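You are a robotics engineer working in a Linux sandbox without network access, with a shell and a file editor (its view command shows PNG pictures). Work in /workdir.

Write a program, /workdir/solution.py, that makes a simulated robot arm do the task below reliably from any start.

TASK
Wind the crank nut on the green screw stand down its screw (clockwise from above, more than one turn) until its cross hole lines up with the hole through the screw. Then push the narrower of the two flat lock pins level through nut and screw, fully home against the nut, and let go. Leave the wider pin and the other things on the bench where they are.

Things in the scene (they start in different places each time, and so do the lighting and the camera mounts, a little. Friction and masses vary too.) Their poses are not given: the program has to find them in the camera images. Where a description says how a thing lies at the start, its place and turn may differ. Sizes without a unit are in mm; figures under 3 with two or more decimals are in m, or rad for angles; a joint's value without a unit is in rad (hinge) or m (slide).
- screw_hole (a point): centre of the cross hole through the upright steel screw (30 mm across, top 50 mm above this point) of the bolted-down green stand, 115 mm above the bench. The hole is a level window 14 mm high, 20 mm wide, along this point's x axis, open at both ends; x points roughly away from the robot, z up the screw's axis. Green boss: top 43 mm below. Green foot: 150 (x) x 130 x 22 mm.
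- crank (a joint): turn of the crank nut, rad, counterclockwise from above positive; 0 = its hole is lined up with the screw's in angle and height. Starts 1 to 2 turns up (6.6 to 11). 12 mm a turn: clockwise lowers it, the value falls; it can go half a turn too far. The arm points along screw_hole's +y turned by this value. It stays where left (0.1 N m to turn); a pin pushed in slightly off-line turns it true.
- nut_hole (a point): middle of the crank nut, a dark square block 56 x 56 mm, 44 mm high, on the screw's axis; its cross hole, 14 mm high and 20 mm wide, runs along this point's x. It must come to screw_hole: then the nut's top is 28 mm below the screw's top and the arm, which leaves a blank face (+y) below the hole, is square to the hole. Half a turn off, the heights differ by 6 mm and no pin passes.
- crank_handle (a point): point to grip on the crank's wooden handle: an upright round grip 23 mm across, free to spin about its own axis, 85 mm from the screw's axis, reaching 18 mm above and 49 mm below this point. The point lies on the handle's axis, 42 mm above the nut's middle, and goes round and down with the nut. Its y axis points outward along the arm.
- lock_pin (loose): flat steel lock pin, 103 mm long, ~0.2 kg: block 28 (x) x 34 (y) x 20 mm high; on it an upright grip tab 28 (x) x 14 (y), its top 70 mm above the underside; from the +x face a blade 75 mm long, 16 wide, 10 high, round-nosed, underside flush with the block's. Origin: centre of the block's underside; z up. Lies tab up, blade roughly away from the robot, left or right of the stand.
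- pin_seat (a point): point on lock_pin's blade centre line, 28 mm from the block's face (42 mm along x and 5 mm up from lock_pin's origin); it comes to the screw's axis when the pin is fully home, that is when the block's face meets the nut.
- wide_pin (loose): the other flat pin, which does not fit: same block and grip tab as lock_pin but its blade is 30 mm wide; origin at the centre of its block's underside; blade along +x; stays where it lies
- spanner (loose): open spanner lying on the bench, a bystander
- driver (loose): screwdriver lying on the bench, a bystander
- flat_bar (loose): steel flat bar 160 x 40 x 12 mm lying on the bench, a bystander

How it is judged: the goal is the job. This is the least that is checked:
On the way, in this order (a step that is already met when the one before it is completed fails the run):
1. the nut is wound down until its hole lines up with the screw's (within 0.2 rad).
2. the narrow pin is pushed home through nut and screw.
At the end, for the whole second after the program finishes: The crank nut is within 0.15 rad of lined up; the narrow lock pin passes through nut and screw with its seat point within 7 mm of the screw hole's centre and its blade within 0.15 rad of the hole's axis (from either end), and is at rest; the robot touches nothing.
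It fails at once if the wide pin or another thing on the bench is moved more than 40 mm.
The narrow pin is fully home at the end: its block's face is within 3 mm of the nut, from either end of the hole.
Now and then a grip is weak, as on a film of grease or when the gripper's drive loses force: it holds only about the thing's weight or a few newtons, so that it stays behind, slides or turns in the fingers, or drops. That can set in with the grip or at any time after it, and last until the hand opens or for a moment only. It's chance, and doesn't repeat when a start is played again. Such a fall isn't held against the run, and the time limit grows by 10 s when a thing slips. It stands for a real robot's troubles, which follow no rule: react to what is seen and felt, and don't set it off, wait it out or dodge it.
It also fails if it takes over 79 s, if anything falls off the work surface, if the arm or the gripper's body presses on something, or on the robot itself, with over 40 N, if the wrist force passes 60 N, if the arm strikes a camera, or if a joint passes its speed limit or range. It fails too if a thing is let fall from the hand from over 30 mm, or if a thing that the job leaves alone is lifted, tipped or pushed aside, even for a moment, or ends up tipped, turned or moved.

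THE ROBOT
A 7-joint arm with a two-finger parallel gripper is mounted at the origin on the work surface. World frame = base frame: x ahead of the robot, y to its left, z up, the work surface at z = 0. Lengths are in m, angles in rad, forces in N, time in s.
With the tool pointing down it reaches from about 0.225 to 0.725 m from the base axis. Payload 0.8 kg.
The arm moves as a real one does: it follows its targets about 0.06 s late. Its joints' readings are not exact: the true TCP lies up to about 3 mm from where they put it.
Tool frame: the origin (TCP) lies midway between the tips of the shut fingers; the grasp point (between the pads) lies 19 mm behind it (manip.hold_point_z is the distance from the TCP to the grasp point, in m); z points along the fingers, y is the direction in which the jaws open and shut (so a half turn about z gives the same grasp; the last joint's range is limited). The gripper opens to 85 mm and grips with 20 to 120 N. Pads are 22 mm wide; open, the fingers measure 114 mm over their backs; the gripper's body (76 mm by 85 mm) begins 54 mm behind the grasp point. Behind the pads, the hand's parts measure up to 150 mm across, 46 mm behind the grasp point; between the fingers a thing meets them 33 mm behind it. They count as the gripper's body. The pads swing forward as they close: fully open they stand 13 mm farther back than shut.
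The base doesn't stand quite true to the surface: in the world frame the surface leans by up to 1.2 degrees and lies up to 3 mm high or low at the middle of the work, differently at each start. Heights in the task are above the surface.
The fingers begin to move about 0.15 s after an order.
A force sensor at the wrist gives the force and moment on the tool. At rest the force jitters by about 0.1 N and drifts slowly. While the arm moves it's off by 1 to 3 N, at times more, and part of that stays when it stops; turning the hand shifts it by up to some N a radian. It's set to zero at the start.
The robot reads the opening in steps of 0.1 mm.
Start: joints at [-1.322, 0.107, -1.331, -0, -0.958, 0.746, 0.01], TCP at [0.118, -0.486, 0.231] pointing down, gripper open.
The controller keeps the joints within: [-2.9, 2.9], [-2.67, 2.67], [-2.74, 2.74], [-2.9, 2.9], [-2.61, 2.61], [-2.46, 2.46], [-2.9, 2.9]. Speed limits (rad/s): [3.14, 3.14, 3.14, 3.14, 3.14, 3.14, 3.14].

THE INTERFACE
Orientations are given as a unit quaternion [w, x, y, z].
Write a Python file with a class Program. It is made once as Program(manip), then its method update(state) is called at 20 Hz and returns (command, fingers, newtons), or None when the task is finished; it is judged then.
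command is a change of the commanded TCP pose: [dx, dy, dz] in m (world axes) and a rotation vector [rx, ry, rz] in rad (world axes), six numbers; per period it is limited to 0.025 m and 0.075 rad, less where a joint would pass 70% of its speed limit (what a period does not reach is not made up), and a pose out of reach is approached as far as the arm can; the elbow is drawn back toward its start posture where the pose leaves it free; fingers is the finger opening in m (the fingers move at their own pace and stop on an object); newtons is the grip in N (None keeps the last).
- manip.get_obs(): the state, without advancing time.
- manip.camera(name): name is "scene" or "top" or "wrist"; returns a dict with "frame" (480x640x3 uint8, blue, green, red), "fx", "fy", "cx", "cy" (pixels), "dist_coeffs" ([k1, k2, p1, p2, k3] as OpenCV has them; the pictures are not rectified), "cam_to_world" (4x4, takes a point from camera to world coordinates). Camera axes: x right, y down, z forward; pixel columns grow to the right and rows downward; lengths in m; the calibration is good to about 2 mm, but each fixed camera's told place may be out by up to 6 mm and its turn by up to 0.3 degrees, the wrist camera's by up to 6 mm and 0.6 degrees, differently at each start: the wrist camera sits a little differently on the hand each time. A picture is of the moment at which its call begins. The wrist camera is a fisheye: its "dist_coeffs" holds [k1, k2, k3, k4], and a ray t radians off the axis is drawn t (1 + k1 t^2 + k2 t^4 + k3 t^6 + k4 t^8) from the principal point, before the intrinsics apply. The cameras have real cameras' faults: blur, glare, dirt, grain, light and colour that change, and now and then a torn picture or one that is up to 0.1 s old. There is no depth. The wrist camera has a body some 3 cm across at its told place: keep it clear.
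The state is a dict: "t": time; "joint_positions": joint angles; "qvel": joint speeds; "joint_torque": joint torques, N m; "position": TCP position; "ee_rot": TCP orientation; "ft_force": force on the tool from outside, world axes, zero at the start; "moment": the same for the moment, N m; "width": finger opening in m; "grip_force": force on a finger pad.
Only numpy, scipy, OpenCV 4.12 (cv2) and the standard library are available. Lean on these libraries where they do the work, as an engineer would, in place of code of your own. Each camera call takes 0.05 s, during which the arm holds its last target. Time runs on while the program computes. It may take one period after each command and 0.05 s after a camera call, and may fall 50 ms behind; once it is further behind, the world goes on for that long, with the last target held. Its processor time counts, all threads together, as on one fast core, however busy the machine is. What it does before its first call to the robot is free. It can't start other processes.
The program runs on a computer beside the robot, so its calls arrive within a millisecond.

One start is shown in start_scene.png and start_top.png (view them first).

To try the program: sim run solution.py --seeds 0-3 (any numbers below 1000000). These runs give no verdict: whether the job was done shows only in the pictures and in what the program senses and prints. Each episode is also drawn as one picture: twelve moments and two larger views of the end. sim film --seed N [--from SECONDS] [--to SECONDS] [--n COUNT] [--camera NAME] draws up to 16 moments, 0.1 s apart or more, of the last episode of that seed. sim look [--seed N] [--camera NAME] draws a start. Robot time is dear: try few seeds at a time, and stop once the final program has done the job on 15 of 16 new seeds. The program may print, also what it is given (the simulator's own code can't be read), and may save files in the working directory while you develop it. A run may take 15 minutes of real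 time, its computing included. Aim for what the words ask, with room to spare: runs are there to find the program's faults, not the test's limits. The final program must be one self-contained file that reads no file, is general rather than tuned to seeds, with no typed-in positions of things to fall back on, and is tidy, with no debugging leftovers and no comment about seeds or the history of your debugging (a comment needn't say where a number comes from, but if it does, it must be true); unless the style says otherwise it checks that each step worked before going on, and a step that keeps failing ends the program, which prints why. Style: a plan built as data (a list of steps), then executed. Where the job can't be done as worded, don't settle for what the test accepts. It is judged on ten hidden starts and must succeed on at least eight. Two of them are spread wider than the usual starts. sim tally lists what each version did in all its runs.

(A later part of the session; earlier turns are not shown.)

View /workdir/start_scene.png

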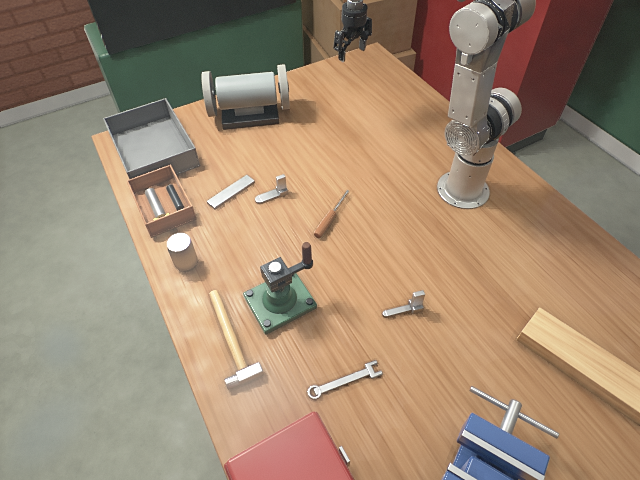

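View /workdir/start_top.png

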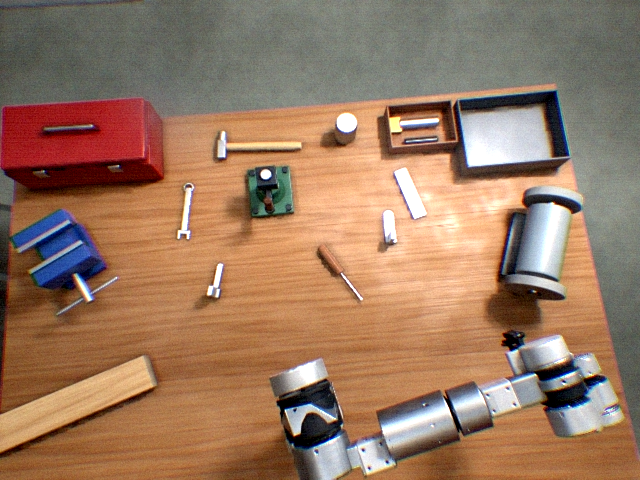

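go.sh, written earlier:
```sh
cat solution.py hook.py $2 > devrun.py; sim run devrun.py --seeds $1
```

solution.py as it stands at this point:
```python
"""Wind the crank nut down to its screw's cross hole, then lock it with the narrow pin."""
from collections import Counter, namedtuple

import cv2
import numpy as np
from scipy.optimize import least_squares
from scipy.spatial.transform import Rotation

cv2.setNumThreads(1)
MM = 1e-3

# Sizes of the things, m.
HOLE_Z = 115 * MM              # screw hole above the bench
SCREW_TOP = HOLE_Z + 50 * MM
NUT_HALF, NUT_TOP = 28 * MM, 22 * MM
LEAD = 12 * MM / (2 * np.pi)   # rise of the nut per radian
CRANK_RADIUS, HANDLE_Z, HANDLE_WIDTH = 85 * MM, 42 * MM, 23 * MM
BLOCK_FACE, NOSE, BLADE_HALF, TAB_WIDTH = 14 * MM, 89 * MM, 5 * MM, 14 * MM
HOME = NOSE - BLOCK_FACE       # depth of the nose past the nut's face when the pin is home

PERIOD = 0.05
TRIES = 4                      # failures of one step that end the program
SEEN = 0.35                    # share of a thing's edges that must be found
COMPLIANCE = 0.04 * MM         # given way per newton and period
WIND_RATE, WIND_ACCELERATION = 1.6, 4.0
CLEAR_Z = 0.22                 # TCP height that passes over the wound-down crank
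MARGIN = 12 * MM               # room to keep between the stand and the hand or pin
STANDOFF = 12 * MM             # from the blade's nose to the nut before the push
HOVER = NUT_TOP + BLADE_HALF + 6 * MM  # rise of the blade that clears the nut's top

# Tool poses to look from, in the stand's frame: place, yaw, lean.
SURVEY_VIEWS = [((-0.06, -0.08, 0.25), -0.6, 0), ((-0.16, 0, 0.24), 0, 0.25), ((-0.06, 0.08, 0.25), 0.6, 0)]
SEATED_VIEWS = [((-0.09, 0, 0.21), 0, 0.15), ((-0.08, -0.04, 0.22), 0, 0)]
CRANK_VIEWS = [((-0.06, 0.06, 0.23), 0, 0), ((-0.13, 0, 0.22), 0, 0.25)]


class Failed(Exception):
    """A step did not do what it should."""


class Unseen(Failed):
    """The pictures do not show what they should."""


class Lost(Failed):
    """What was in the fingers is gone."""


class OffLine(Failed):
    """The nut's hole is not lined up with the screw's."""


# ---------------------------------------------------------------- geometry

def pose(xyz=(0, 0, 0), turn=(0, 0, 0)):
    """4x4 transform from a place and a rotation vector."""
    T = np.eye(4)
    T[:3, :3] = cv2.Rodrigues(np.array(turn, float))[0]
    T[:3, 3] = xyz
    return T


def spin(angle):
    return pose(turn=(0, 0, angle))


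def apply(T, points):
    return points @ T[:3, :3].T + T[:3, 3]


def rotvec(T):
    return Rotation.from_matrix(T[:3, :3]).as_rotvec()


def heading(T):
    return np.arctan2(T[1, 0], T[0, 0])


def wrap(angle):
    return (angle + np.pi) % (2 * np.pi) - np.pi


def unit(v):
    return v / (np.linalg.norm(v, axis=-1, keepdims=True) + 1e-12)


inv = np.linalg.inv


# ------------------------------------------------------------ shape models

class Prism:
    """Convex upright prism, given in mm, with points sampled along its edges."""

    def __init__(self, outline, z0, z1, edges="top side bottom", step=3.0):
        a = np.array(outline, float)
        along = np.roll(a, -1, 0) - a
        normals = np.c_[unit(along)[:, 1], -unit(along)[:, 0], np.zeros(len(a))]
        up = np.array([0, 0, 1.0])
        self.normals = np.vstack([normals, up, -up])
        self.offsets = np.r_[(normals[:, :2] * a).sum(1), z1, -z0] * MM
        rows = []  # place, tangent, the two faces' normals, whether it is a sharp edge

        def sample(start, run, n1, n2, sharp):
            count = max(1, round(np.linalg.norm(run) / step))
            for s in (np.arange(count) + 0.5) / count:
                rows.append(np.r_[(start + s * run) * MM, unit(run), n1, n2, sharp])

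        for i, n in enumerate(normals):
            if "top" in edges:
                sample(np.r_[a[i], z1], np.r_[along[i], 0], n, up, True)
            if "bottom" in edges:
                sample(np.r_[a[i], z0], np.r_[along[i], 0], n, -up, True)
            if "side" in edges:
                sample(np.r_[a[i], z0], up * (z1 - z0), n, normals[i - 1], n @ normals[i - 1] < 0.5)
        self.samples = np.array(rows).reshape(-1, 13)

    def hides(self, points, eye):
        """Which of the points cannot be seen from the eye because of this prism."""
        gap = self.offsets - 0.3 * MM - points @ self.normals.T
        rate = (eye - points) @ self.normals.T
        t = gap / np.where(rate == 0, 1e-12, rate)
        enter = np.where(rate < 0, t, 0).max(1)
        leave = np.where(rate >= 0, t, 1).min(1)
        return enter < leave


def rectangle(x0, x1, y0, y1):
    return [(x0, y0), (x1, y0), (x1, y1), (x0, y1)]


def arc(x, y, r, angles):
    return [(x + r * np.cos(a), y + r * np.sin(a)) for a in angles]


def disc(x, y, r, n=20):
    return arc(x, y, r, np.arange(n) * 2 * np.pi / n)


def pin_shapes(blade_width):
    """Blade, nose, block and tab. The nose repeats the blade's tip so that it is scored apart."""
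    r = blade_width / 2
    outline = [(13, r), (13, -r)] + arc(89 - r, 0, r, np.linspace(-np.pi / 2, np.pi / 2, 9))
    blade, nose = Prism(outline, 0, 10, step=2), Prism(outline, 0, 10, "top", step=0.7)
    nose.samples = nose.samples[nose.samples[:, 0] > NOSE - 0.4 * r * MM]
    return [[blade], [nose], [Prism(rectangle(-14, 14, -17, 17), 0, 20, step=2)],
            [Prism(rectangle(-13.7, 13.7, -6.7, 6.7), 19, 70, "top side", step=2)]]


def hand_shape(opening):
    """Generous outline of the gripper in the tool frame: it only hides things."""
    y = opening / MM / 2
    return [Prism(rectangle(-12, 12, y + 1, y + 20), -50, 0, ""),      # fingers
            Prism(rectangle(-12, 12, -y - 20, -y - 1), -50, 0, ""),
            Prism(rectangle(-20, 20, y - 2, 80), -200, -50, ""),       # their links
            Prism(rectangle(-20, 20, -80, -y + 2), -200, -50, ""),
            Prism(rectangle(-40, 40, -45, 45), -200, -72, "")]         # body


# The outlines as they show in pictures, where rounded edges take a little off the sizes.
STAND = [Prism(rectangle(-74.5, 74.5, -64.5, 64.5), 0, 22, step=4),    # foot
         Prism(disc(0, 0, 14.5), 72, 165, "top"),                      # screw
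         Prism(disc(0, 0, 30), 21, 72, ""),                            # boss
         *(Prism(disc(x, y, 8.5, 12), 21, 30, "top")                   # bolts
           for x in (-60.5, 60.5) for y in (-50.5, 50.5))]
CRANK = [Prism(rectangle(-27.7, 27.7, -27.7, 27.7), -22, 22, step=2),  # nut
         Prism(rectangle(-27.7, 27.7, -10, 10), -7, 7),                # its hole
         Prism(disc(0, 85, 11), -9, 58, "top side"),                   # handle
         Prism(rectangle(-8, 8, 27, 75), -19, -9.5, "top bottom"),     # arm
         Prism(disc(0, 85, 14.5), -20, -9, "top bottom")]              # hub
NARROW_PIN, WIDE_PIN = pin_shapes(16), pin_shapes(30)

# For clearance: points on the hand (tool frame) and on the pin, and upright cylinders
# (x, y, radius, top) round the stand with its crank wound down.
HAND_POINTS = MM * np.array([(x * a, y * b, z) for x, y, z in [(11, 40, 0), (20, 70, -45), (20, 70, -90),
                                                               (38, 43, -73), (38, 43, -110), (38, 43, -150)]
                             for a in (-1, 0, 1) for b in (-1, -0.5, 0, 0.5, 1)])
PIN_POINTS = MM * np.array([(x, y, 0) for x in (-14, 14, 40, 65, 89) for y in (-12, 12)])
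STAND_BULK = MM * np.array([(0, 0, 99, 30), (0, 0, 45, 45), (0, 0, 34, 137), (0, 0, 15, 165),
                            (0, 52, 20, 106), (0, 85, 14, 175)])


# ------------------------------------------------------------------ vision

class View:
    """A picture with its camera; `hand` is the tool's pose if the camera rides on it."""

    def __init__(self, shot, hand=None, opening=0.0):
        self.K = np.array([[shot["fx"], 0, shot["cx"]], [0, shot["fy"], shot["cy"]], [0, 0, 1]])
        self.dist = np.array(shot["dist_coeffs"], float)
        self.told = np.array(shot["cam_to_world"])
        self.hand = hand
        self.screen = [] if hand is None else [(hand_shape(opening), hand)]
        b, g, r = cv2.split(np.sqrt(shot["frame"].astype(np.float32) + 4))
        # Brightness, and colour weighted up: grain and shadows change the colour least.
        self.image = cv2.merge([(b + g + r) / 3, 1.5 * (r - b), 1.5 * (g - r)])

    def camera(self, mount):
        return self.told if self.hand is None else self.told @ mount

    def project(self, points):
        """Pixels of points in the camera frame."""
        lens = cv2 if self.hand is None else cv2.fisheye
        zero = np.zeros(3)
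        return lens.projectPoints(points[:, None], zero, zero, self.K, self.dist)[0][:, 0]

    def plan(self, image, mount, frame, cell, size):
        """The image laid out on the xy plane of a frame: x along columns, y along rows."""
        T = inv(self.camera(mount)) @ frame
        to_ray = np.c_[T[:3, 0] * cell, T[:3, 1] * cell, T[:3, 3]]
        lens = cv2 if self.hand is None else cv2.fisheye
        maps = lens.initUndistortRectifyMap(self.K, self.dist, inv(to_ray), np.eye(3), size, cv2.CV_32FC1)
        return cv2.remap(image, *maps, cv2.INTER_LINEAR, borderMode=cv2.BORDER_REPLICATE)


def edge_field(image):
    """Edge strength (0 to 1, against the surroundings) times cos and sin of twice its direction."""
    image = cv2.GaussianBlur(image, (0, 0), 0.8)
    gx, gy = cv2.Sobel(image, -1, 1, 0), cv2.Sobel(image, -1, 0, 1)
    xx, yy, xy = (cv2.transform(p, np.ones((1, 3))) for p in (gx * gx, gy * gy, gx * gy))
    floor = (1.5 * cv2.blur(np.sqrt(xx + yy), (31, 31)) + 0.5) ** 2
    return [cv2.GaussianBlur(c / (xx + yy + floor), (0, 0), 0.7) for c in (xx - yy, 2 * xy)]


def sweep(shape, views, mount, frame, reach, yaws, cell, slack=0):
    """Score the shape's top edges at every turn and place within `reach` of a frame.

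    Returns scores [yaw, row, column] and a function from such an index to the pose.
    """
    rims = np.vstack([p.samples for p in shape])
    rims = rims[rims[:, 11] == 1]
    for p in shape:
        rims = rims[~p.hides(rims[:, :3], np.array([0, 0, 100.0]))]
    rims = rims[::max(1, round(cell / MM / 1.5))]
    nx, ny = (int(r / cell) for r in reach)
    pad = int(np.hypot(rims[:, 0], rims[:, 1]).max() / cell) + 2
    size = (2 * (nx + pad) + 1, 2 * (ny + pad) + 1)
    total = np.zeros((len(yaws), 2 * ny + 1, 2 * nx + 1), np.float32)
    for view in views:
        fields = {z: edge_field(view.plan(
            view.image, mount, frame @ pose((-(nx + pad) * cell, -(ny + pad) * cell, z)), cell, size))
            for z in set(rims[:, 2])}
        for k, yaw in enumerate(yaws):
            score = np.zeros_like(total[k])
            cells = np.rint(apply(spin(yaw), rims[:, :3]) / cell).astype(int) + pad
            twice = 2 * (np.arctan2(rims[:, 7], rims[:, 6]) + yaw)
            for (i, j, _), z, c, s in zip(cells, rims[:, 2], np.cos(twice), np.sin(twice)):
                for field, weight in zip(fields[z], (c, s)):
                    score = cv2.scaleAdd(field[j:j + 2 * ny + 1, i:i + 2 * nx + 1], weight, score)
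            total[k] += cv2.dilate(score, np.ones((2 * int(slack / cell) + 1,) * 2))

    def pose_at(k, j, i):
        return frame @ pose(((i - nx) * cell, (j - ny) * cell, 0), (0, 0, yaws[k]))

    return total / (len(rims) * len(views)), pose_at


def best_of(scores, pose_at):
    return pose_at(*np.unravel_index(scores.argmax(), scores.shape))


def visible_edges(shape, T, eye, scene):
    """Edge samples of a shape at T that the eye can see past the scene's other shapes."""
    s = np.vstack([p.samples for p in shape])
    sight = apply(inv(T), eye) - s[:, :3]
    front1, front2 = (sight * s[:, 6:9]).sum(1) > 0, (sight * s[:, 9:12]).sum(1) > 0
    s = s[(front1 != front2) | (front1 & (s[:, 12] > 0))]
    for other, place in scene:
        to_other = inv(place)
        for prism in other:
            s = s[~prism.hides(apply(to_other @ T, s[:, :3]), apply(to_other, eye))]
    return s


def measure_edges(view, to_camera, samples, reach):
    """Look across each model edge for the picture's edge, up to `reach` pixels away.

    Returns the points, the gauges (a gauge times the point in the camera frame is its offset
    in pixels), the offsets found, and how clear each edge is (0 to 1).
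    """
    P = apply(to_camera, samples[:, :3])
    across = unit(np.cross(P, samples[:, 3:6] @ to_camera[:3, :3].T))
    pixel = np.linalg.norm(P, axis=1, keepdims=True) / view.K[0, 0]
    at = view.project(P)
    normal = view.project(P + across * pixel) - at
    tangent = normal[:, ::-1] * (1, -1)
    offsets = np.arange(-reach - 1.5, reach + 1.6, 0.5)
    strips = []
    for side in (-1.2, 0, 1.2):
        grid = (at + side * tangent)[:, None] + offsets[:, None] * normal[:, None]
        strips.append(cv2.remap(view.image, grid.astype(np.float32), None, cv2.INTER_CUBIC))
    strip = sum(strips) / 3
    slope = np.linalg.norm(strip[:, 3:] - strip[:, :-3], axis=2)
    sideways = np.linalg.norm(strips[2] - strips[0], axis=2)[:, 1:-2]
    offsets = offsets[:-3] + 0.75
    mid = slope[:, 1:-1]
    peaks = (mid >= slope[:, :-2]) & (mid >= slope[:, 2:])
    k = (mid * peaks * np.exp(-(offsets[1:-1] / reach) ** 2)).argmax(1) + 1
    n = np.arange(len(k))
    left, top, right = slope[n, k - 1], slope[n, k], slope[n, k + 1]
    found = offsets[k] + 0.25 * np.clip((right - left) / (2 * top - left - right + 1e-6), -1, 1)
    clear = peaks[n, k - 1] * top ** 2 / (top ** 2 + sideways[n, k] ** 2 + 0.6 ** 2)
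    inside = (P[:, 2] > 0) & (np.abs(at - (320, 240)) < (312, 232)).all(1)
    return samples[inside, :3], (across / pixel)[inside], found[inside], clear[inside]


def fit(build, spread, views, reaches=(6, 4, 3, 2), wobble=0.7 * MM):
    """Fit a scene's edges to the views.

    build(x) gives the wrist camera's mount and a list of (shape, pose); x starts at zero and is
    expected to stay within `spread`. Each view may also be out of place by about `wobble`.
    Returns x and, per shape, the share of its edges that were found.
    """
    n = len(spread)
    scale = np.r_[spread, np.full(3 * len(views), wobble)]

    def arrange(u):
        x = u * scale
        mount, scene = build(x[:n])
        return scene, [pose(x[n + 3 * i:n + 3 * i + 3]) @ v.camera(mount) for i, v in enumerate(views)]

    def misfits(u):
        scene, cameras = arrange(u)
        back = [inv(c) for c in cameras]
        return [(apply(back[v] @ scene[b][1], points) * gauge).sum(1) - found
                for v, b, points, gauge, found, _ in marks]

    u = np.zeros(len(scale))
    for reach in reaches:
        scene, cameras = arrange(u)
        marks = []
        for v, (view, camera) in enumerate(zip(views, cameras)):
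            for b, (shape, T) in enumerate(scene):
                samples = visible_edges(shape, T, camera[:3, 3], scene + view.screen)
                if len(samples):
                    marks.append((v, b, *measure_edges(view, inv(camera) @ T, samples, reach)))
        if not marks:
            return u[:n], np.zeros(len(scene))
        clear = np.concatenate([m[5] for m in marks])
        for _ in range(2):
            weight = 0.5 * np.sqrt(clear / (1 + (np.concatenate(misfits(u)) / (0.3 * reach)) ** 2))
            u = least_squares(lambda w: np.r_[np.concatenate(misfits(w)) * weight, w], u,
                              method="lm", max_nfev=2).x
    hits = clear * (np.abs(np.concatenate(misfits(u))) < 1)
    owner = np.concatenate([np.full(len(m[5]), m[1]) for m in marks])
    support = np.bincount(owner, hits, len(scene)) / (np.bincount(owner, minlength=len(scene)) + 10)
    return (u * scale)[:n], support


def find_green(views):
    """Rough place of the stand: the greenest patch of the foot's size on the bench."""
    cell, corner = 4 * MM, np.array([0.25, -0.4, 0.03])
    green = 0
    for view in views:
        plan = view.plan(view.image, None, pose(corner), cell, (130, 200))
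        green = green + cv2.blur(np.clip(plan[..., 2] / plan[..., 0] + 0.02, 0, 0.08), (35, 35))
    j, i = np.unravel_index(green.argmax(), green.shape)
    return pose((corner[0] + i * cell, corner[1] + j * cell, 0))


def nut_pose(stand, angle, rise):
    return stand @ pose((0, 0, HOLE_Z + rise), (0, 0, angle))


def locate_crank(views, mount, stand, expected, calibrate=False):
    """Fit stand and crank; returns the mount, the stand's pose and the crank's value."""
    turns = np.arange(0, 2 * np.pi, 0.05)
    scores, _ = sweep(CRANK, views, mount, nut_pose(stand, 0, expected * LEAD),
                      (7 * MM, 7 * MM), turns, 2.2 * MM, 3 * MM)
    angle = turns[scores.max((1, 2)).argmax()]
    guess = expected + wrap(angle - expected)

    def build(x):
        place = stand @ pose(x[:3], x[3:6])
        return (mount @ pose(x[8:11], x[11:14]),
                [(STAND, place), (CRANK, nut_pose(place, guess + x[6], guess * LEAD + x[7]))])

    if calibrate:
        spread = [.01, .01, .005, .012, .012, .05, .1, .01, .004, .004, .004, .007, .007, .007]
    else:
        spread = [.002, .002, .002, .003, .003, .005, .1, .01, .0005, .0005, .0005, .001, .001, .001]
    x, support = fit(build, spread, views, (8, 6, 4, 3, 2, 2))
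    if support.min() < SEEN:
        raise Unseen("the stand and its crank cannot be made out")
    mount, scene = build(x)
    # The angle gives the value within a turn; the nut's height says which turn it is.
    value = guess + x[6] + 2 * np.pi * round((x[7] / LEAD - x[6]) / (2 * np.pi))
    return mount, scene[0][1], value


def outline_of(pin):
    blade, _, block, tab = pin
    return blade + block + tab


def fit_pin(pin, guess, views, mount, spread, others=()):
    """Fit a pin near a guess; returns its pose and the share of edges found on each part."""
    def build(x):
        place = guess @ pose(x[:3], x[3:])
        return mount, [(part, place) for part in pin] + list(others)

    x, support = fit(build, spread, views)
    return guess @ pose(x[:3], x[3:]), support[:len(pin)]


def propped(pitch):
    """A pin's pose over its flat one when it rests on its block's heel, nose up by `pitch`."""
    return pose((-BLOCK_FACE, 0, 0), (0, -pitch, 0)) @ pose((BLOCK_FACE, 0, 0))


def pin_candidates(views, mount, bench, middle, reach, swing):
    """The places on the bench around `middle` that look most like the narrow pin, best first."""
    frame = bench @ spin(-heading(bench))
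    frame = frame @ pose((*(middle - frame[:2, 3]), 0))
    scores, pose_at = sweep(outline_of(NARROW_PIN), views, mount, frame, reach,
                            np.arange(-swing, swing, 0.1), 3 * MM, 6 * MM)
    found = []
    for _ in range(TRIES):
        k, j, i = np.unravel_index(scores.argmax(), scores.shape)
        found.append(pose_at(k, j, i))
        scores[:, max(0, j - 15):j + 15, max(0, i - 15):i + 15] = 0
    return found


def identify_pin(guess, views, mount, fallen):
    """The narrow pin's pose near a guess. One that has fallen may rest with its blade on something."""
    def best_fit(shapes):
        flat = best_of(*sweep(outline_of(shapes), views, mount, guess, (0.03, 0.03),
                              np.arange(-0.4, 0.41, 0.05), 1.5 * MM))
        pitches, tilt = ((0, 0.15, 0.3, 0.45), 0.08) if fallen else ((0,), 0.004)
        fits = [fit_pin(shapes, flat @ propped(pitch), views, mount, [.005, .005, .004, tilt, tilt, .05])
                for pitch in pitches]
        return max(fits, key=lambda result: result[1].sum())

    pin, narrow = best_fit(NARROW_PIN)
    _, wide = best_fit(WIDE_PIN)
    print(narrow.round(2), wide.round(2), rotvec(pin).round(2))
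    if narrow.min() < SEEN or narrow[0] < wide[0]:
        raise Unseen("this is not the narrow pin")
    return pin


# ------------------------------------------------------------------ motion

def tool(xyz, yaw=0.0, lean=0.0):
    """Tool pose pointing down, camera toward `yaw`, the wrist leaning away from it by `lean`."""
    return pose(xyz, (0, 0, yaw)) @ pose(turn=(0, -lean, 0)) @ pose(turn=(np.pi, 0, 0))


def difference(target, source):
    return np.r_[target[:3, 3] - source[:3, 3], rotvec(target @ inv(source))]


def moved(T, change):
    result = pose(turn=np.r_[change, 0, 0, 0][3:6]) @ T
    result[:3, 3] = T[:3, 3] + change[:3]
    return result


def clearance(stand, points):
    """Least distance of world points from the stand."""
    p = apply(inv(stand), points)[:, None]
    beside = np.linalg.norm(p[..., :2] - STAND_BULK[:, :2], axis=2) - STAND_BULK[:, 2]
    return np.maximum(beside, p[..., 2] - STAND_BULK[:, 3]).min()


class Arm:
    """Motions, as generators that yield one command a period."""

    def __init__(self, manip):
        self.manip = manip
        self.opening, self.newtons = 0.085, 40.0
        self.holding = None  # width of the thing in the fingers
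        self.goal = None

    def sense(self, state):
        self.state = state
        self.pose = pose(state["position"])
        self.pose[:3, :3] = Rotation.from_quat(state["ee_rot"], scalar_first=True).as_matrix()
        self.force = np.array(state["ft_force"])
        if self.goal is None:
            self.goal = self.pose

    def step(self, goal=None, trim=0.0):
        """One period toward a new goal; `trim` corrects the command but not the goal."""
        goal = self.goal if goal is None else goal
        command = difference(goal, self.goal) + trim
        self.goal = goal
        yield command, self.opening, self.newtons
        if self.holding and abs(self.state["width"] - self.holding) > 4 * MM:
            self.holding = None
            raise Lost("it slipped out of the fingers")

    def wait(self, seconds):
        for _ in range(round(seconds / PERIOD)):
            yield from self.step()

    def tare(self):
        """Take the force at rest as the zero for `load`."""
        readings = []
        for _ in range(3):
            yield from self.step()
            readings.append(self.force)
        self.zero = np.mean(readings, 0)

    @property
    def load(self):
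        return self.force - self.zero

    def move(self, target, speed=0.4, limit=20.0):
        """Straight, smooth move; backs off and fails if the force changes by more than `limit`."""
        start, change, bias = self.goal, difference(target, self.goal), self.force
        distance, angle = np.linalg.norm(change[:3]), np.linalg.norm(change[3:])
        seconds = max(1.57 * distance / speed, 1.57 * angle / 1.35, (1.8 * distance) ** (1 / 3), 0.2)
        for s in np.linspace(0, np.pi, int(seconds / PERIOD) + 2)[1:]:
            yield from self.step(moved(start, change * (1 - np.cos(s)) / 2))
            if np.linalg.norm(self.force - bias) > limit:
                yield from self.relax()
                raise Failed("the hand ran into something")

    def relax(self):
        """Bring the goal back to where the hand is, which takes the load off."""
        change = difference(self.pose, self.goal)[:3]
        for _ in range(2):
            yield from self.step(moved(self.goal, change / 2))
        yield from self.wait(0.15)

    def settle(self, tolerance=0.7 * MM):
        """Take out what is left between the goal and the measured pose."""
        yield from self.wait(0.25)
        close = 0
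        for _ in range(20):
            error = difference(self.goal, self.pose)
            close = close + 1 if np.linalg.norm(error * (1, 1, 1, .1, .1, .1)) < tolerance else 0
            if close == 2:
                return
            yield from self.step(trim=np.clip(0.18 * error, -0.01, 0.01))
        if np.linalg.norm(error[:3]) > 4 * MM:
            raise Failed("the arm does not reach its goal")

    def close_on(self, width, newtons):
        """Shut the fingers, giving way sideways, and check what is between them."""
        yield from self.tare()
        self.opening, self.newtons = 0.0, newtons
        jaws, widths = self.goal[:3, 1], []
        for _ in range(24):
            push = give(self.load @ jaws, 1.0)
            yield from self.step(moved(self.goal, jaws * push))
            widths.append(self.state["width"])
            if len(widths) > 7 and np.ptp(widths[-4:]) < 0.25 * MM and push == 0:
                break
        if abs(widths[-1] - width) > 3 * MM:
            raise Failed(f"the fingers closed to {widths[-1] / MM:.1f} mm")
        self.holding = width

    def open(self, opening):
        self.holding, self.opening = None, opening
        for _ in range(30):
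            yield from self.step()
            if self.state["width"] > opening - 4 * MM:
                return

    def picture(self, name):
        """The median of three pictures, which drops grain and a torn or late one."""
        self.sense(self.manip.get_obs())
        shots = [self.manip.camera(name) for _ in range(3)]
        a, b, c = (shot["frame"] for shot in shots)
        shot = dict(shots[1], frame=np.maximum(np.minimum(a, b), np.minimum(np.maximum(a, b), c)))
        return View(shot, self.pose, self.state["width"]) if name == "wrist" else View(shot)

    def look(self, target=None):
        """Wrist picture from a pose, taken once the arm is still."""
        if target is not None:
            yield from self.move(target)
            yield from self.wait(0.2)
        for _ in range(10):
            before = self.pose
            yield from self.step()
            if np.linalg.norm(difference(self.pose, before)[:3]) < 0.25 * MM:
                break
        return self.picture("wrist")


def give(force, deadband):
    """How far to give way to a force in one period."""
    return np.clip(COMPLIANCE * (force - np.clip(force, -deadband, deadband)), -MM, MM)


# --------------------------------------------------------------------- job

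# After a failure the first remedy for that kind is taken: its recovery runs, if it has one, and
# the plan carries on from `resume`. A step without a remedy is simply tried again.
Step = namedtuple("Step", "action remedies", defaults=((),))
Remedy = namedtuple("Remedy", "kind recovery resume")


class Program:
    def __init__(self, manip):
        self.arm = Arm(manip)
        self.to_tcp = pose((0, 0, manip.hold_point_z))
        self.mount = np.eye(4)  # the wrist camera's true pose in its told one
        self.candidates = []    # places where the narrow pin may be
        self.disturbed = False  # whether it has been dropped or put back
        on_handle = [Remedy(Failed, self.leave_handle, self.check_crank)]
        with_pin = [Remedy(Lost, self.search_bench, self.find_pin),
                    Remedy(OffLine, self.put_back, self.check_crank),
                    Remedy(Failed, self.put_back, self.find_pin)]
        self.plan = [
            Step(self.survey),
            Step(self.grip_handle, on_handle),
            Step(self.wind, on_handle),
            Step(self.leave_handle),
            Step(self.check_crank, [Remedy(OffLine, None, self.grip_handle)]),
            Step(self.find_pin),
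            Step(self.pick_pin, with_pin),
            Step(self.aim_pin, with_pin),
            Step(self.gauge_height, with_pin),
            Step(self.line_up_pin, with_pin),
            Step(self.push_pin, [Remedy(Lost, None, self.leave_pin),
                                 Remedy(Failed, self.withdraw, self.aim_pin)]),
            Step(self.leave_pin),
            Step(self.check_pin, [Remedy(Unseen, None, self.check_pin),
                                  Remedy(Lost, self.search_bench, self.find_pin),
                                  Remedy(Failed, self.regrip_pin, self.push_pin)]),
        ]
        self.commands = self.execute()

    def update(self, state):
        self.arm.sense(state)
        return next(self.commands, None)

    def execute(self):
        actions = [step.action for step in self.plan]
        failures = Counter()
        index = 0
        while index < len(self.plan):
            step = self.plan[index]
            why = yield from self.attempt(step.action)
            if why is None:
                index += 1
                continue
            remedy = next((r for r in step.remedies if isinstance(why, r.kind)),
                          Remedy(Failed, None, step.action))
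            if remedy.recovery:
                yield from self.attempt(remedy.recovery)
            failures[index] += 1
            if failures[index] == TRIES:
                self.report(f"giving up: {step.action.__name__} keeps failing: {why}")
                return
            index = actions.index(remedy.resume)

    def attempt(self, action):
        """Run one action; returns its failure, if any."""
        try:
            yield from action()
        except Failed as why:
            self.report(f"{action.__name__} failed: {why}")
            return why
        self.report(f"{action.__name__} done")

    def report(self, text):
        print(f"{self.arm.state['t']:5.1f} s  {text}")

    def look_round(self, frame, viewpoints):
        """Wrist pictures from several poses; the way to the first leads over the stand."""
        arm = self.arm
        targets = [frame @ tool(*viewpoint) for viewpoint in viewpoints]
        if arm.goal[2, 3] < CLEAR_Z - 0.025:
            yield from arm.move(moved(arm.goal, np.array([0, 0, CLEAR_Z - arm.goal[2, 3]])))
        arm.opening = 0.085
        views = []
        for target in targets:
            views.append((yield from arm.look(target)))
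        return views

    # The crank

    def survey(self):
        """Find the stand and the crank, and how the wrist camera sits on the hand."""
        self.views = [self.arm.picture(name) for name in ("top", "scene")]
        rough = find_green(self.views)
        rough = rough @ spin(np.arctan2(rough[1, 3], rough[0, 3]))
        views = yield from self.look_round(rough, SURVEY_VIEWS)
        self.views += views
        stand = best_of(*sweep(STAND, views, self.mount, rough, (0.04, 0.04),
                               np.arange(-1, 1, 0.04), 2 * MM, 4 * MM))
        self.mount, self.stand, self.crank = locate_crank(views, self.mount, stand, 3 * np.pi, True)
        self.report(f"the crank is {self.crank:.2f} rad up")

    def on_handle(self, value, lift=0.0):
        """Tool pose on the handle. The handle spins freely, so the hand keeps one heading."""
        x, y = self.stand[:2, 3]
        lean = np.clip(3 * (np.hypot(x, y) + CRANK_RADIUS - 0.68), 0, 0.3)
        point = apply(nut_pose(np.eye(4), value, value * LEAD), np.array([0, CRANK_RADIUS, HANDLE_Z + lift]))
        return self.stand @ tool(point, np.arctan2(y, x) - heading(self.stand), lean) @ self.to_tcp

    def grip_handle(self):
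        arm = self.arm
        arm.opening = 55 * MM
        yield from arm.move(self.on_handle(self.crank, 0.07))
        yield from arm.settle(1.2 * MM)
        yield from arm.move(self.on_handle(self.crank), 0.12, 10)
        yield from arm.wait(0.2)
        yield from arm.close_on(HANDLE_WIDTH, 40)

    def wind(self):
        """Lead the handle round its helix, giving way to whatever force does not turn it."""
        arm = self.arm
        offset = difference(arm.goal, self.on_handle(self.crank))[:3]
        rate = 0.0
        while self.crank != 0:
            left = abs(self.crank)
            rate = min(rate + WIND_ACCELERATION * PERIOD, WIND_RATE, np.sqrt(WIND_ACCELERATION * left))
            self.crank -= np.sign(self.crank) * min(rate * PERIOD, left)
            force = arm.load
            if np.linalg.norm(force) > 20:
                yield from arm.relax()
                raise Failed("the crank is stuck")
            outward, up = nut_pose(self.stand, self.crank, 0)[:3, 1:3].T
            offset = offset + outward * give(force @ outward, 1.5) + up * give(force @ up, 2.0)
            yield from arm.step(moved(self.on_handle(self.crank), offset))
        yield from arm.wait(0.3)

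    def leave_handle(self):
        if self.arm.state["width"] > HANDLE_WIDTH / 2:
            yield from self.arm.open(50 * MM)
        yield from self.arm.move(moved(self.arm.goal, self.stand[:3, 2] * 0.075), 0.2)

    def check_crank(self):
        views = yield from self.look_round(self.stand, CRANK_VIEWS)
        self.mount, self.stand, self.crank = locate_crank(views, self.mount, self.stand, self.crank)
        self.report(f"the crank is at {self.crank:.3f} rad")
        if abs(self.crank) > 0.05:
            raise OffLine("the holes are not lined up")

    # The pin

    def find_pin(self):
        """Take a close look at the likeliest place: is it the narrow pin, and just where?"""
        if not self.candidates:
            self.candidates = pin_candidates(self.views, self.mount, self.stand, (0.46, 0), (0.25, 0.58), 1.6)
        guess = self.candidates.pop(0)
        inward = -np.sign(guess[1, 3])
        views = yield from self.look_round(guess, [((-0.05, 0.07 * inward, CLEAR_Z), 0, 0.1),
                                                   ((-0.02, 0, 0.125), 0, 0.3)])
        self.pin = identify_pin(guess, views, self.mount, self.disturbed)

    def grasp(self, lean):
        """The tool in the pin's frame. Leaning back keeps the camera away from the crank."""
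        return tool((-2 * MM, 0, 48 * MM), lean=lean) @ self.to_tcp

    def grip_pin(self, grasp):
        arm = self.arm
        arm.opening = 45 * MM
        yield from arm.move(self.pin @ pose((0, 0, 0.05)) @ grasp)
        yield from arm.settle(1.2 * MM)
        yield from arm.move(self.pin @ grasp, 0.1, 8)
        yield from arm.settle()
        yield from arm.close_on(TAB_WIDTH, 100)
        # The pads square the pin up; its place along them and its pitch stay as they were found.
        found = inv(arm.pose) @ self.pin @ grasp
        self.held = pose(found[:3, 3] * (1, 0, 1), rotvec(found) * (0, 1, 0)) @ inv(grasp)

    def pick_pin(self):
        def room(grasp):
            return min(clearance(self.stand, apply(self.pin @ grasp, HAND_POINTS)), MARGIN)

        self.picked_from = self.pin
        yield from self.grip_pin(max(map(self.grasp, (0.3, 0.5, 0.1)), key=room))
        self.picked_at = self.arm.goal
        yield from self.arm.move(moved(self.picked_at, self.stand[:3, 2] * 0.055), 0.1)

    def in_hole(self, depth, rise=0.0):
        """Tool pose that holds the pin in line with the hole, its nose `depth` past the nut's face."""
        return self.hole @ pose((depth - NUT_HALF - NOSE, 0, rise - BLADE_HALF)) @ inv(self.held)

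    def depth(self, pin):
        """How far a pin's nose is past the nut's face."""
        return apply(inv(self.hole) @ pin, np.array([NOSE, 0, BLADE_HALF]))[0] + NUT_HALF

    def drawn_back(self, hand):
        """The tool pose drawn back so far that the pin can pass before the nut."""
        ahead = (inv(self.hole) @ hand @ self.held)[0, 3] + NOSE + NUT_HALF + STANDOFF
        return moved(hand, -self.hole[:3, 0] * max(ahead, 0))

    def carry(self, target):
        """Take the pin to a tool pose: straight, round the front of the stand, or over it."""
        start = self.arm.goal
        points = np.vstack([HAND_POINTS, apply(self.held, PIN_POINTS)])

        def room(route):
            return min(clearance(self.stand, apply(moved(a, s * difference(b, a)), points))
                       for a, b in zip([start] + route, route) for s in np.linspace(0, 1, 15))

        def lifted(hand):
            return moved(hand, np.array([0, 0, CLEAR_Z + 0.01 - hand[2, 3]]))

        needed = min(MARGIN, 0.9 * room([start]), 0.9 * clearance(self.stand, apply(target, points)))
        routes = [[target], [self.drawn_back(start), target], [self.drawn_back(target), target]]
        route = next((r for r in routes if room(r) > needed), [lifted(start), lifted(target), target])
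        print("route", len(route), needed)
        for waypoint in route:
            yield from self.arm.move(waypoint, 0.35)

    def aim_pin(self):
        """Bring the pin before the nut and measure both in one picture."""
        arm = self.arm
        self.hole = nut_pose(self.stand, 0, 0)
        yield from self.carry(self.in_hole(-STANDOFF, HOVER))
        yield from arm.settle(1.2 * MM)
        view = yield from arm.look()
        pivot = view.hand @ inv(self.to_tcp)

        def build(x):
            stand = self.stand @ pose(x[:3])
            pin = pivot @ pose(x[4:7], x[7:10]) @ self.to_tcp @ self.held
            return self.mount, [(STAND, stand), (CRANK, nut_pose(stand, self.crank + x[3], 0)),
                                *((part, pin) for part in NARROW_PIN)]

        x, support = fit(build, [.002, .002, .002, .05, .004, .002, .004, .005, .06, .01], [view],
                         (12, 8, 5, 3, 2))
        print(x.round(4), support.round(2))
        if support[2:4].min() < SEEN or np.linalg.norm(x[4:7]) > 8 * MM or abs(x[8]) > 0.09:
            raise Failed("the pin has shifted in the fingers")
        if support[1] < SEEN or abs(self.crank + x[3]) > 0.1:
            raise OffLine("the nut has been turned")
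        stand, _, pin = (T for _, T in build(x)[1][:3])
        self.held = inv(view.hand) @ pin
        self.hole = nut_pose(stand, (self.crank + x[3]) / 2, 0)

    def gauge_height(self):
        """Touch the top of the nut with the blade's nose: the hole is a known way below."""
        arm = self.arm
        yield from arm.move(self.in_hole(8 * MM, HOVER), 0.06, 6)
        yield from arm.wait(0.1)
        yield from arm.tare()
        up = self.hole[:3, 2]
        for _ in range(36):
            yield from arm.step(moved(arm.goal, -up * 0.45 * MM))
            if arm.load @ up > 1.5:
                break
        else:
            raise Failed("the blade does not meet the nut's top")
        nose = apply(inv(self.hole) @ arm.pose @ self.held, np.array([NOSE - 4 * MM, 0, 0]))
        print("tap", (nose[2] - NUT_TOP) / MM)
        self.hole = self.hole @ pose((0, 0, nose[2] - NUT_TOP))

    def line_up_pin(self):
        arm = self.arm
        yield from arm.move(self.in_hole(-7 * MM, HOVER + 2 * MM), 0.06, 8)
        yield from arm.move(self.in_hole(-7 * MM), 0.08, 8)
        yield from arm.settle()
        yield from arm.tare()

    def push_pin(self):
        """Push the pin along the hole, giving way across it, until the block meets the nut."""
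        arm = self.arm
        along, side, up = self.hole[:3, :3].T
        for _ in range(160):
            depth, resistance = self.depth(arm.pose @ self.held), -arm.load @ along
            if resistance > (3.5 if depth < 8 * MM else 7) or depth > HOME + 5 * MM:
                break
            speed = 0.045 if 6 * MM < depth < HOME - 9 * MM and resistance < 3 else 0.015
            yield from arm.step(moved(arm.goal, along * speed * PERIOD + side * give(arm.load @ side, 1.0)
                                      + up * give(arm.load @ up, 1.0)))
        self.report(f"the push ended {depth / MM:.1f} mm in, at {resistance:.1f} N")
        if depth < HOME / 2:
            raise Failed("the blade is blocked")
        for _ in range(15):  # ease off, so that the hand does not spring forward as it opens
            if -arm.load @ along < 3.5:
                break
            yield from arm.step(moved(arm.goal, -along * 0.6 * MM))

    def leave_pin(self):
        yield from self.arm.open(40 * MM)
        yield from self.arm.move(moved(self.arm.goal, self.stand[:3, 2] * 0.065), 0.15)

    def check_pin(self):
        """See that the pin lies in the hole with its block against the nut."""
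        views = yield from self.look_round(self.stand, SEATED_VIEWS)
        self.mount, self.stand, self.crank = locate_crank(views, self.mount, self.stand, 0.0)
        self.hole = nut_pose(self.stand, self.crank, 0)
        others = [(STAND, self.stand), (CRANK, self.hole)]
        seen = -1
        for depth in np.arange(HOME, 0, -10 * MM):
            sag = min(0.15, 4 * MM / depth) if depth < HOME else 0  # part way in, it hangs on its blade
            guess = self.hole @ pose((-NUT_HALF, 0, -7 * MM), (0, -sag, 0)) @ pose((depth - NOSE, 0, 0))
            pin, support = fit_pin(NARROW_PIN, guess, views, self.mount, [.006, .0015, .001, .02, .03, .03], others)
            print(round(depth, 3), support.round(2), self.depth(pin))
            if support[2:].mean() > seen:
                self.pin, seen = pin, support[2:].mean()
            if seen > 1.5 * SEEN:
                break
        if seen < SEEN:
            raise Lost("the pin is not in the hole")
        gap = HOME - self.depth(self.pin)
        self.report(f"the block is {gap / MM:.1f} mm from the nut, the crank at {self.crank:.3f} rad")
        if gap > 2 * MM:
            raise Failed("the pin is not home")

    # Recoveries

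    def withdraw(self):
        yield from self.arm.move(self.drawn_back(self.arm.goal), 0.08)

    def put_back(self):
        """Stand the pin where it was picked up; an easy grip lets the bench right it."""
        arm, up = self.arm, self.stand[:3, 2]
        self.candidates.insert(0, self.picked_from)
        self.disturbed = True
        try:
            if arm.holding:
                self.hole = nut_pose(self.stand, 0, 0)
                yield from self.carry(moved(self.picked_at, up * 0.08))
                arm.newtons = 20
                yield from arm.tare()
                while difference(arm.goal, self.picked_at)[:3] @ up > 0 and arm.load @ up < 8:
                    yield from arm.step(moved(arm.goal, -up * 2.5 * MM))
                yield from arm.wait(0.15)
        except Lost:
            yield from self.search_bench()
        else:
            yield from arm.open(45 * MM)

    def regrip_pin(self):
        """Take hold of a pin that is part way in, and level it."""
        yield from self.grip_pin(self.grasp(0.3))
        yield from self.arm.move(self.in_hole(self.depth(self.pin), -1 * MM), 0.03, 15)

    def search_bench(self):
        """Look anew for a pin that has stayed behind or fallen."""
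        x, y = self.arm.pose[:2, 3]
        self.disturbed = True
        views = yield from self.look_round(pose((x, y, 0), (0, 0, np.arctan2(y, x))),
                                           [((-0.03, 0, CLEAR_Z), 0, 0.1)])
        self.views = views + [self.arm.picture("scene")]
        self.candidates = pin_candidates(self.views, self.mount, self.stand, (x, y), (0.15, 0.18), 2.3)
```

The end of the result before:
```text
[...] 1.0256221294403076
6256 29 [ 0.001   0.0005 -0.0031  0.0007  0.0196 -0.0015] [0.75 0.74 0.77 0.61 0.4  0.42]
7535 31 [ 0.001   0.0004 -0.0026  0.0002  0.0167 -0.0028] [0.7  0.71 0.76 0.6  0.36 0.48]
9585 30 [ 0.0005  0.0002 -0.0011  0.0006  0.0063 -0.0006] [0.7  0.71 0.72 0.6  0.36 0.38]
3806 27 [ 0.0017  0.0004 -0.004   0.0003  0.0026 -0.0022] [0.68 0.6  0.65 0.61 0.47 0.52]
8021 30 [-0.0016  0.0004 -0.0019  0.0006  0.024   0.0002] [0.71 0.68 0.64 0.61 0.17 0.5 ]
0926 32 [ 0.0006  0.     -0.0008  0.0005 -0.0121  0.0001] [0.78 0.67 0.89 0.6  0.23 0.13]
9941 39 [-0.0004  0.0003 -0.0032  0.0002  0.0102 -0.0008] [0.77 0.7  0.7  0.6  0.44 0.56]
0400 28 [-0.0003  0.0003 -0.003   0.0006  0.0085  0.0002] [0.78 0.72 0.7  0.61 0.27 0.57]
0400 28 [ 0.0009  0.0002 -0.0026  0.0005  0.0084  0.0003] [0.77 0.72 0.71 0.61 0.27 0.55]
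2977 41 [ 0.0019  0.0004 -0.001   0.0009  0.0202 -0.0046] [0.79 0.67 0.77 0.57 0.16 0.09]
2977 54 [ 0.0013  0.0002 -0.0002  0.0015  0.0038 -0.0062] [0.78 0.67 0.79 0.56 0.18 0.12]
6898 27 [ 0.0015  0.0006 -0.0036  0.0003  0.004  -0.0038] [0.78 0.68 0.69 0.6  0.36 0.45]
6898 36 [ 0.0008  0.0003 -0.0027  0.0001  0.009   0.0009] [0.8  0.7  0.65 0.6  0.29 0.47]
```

```bash
cd /workdir; python3 - <<'E'
s=open('solution.py').read()
s=s.replace('''    if narrow.min() < SEEN or narrow[0] < wide[0]:
''','''    blade, nose, block, tab = narrow
    if blade < max(0.55, wide[0]) or nose < SEEN or (block + tab) / 2 < 0.3:
''')
open('solution.py','w').write(s)
E
sh go.sh 100-102 | grep -v ' done$'; sh go.sh 118-119 | grep -v ' done$';  sh go.sh 127 | grep -v ' done$'
```

```text
seed 100: ran (36.36 s, 1.36 s of it while the program computed)
  peaks (forces smoothed over 0.04 s; joint_speed as a share of its limit): {'wrist_N': 29.76, 'joint_speed': 0.49}
  printed:
      5.5 s  the crank is 10.94 rad up
    tag 3033
     10.1 s  wind failed: the crank is stuck
     13.4 s  the crank is at 10.941 rad
     13.4 s  check_crank failed: the holes are not lined up
     18.1 s  wind failed: the crank is stuck
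     21.4 s  the crank is at 10.941 rad
     21.4 s  check_crank failed: the holes are not lined up
     26.1 s  wind failed: the crank is stuck
     29.4 s  the crank is at 10.942 rad
     29.4 s  check_crank failed: the holes are not lined up
     34.1 s  wind failed: the crank is stuck
     35.1 s  giving up: wind keeps failing: the crank is stuck
seed 101: ran (35.48 s, 1.32 s of it while the program computed)
  peaks (forces smoothed over 0.04 s; joint_speed as a share of its limit): {'wrist_N': 29.22, 'joint_speed': 0.46}
  printed:
      6.2 s  the crank is 7.99 rad up
    tag 8206
     11.5 s  wind failed: the crank is stuck
     14.4 s  the crank is at 7.998 rad
     14.4 s  check_crank failed: the holes are not lined up
     18.7 s  wind failed: the crank is stuck
     21.6 s  the crank is at 7.996 rad
     21.6 s  check_crank failed: the holes are not lined up
     25.9 s  wind failed: the crank is stuck
     28.8 s  the crank is at 7.996 rad
     28.8 s  check_crank failed: the holes are not lined up
     33.2 s  wind failed: the crank is stuck
     34.2 s  giving up: wind keeps failing: the crank is stuck
seed 102: ran (76.84 s, 6.04 s of it while the program computed)
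  peaks (forces smoothed over 0.04 s; joint_speed as a share of its limit): {'wrist_N': 9.68, 'joint_speed': 0.7}
  printed:
      5.2 s  the crank is 9.61 rad up
    tag 6977
     18.8 s  the crank is at -0.000 rad
    [0.82 0.71 0.51 0.56] [0.2  0.07 0.54 0.5 ] [ 0.01 -0.    1.02]
     27.0 s  pick_pin failed: it slipped out of the fingers
    [0.76 0.7  0.58 0.53] [0.3  0.37 0.31 0.41] [ 0.02 -0.02  1.01]
     35.2 s  pick_pin failed: it slipped out of the fingers
    [0.76 0.7  0.6  0.56] [0.28 0.13 0.39 0.35] [ 0.02 -0.03  1.01]
    route 1 0.006985103432077968
    [ 0.0002  0.0004  0.0007  0.0076 -0.0014 -0.0013  0.0006  0.0009  0.0359
      0.0025] [0.66 0.56 0.69 0.61 0.16 0.27]
    tap -1.9701617300275018
     53.0 s  the push ended 73.9 mm in, at 7.2 N
    0.075 [0.52 0.65 0.45 0.23] 0.07149576986047275
    0.065 [0.11 0.09 0.31 0.14] 0.06552374064481425
    0.055 [0.25 0.   0.19 0.12] 0.054882200290015684
    0.045 [0.28 0.   0.14 0.19] 0.04361578066988163
    0.035 [0.25 0.   0.11 0.03] 0.036126122812991976
    0.025 [0.2  0.   0.06 0.03] 0.024953345762419508
    0.015 [0.15 0.   0.05 0.02] 0.011866790861726696
    0.005 [0.14 0.   0.04 0.02] 0.00737017323269314
     56.2 s  check_pin failed: the pin is not in the hole
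    [0.36 0.23 0.28 0.41] [0.87 0.8  0.39 0.55] [0.04 0.05 0.17]
     61.0 s  find_pin failed: this is not the narrow pin
    [0.18 0.05 0.17 0.21] [0.33 0.12 0.31 0.19] [ 0.01 -0.    1.33]
     65.0 s  find_pin failed: this is not the narrow pin
    [0.21 0.06 0.2  0.22] [0.24 0.25 0.26 0.23] [-0.02  0.    1.53]
     68.5 s  find_pin failed: this is not the narrow pin
    [0.28 0.19 0.25 0.24] [0.33 0.21 0.37 0.24] [-0.1  -0.03 -1.8 ]
     74.8 s  find_pin failed: this is not the narrow pin
     74.8 s  giving up: find_pin keeps failing: this is not the narrow pin
seed 100 drawn, picture: /workdir/pics/film_27_100.png
seed 101 drawn, picture: /workdir/pics/film_27_101.png
seed 102 drawn, picture: /workdir/pics/film_27_102.png
3 run
seed 118: ran (42.84 s, 2.59 s of it while the program computed)
  peaks (forces smoothed over 0.04 s; joint_speed as a share of its limit): {'wrist_N': 10.09, 'joint_speed': 0.6}
  printed:
      6.0 s  the crank is 8.94 rad up
    tag 3928
     19.1 s  the crank is at -0.009 rad
    [0.91 0.7  0.39 0.64] [0.41 0.48 0.41 0.58] [0.   0.   0.21]
    route 2 0.006985103432077962
    [ 0.0004  0.0006  0.0004  0.0022  0.0017  0.0006 -0.0017  0.0007 -0.0015
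     -0.0047] [0.68 0.62 0.74 0.59 0.27 0.26]
    tap 1.5562060350967841
     37.0 s  the push ended 74.3 mm in, at 7.7 N
    0.075 [0.51 0.69 0.46 0.57] 0.07488067704624693
    0.065 [0.18 0.3  0.22 0.12] 0.06635902410663974
    0.055 [0.05 0.   0.15 0.11] 0.05122757515852529
    0.045 [0.22 0.   0.09 0.06] 0.043561787742219776
    0.035 [0.19 0.   0.08 0.04] 0.03538551192941167
    0.025 [0.15 0.   0.06 0.03] 0.02437437494264053
    0.015 [0.14 0.   0.05 0.03] 0.014566819840670518
    0.005 [0.11 0.   0.04 0.02] 0.005532688372945658
     40.1 s  the block is 0.1 mm from the nut, the crank at -0.009 rad
seed 119: ran (42.56 s, 3.06 s of it while the program computed)
  peaks (forces smoothed over 0.04 s; joint_speed as a share of its limit): {'wrist_N': 8.75, 'joint_speed': 0.45}
  printed:
      5.8 s  the crank is 9.93 rad up
    tag 3512
     20.7 s  the crank is at 0.002 rad
    [0.78 0.72 0.51 0.6 ] [0.29 0.07 0.43 0.54] [ 0.   -0.    0.23]
    route 3 0.006985103432077949
    [-0.      0.0006  0.0007  0.0015  0.0001  0.0004 -0.0027  0.0003  0.0138
      0.0003] [0.79 0.69 0.6  0.6  0.35 0.54]
    tap 2.060429507414082
     36.6 s  the push ended 74.5 mm in, at 7.6 N
    0.075 [0.62 0.68 0.48 0.49] 0.07380718430149909
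    0.065 [0.17 0.24 0.27 0.17] 0.06237255719864554
    0.055 [0.3  0.   0.18 0.11] 0.053038070965084116
    0.045 [0.32 0.   0.11 0.06] 0.04373446695078623
    0.035 [0.26 0.   0.1  0.06] 0.0345313180572025
    0.025 [0.21 0.   0.08 0.04] 0.02445348960394893
    0.015 [0.17 0.   0.09 0.04] 0.013745098625416664
    0.005 [0.16 0.   0.09 0.04] 0.005459560231905126
     39.9 s  the block is 1.2 mm from the nut, the crank at 0.002 rad
seed 118 drawn, picture: /workdir/pics/film_29_118.png
seed 119 drawn, picture: /workdir/pics/film_29_119.png
2 run
seed 127: ran (34.97 s, 1.47 s of it while the program computed)
  peaks (forces smoothed over 0.04 s; joint_speed as a share of its limit): {'wrist_N': 25.52, 'joint_speed': 0.45}
  printed:
      5.4 s  the crank is 8.09 rad up
    tag 1888
     10.7 s  wind failed: the crank is stuck
     13.7 s  the crank is at 8.077 rad
     13.7 s  check_crank failed: the holes are not lined up
     18.2 s  wind failed: the crank is stuck
     21.2 s  the crank is at 8.089 rad
     21.2 s  check_crank failed: the holes are not lined up
     25.5 s  wind failed: the crank is stuck
     28.4 s  the crank is at 8.105 rad
     28.4 s  check_crank failed: the holes are not lined up
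     32.7 s  wind failed: the crank is stuck
     33.7 s  giving up: wind keeps failing: the crank is stuck
seed 127 drawn, picture: /workdir/pics/film_30_127.png
1 run
```

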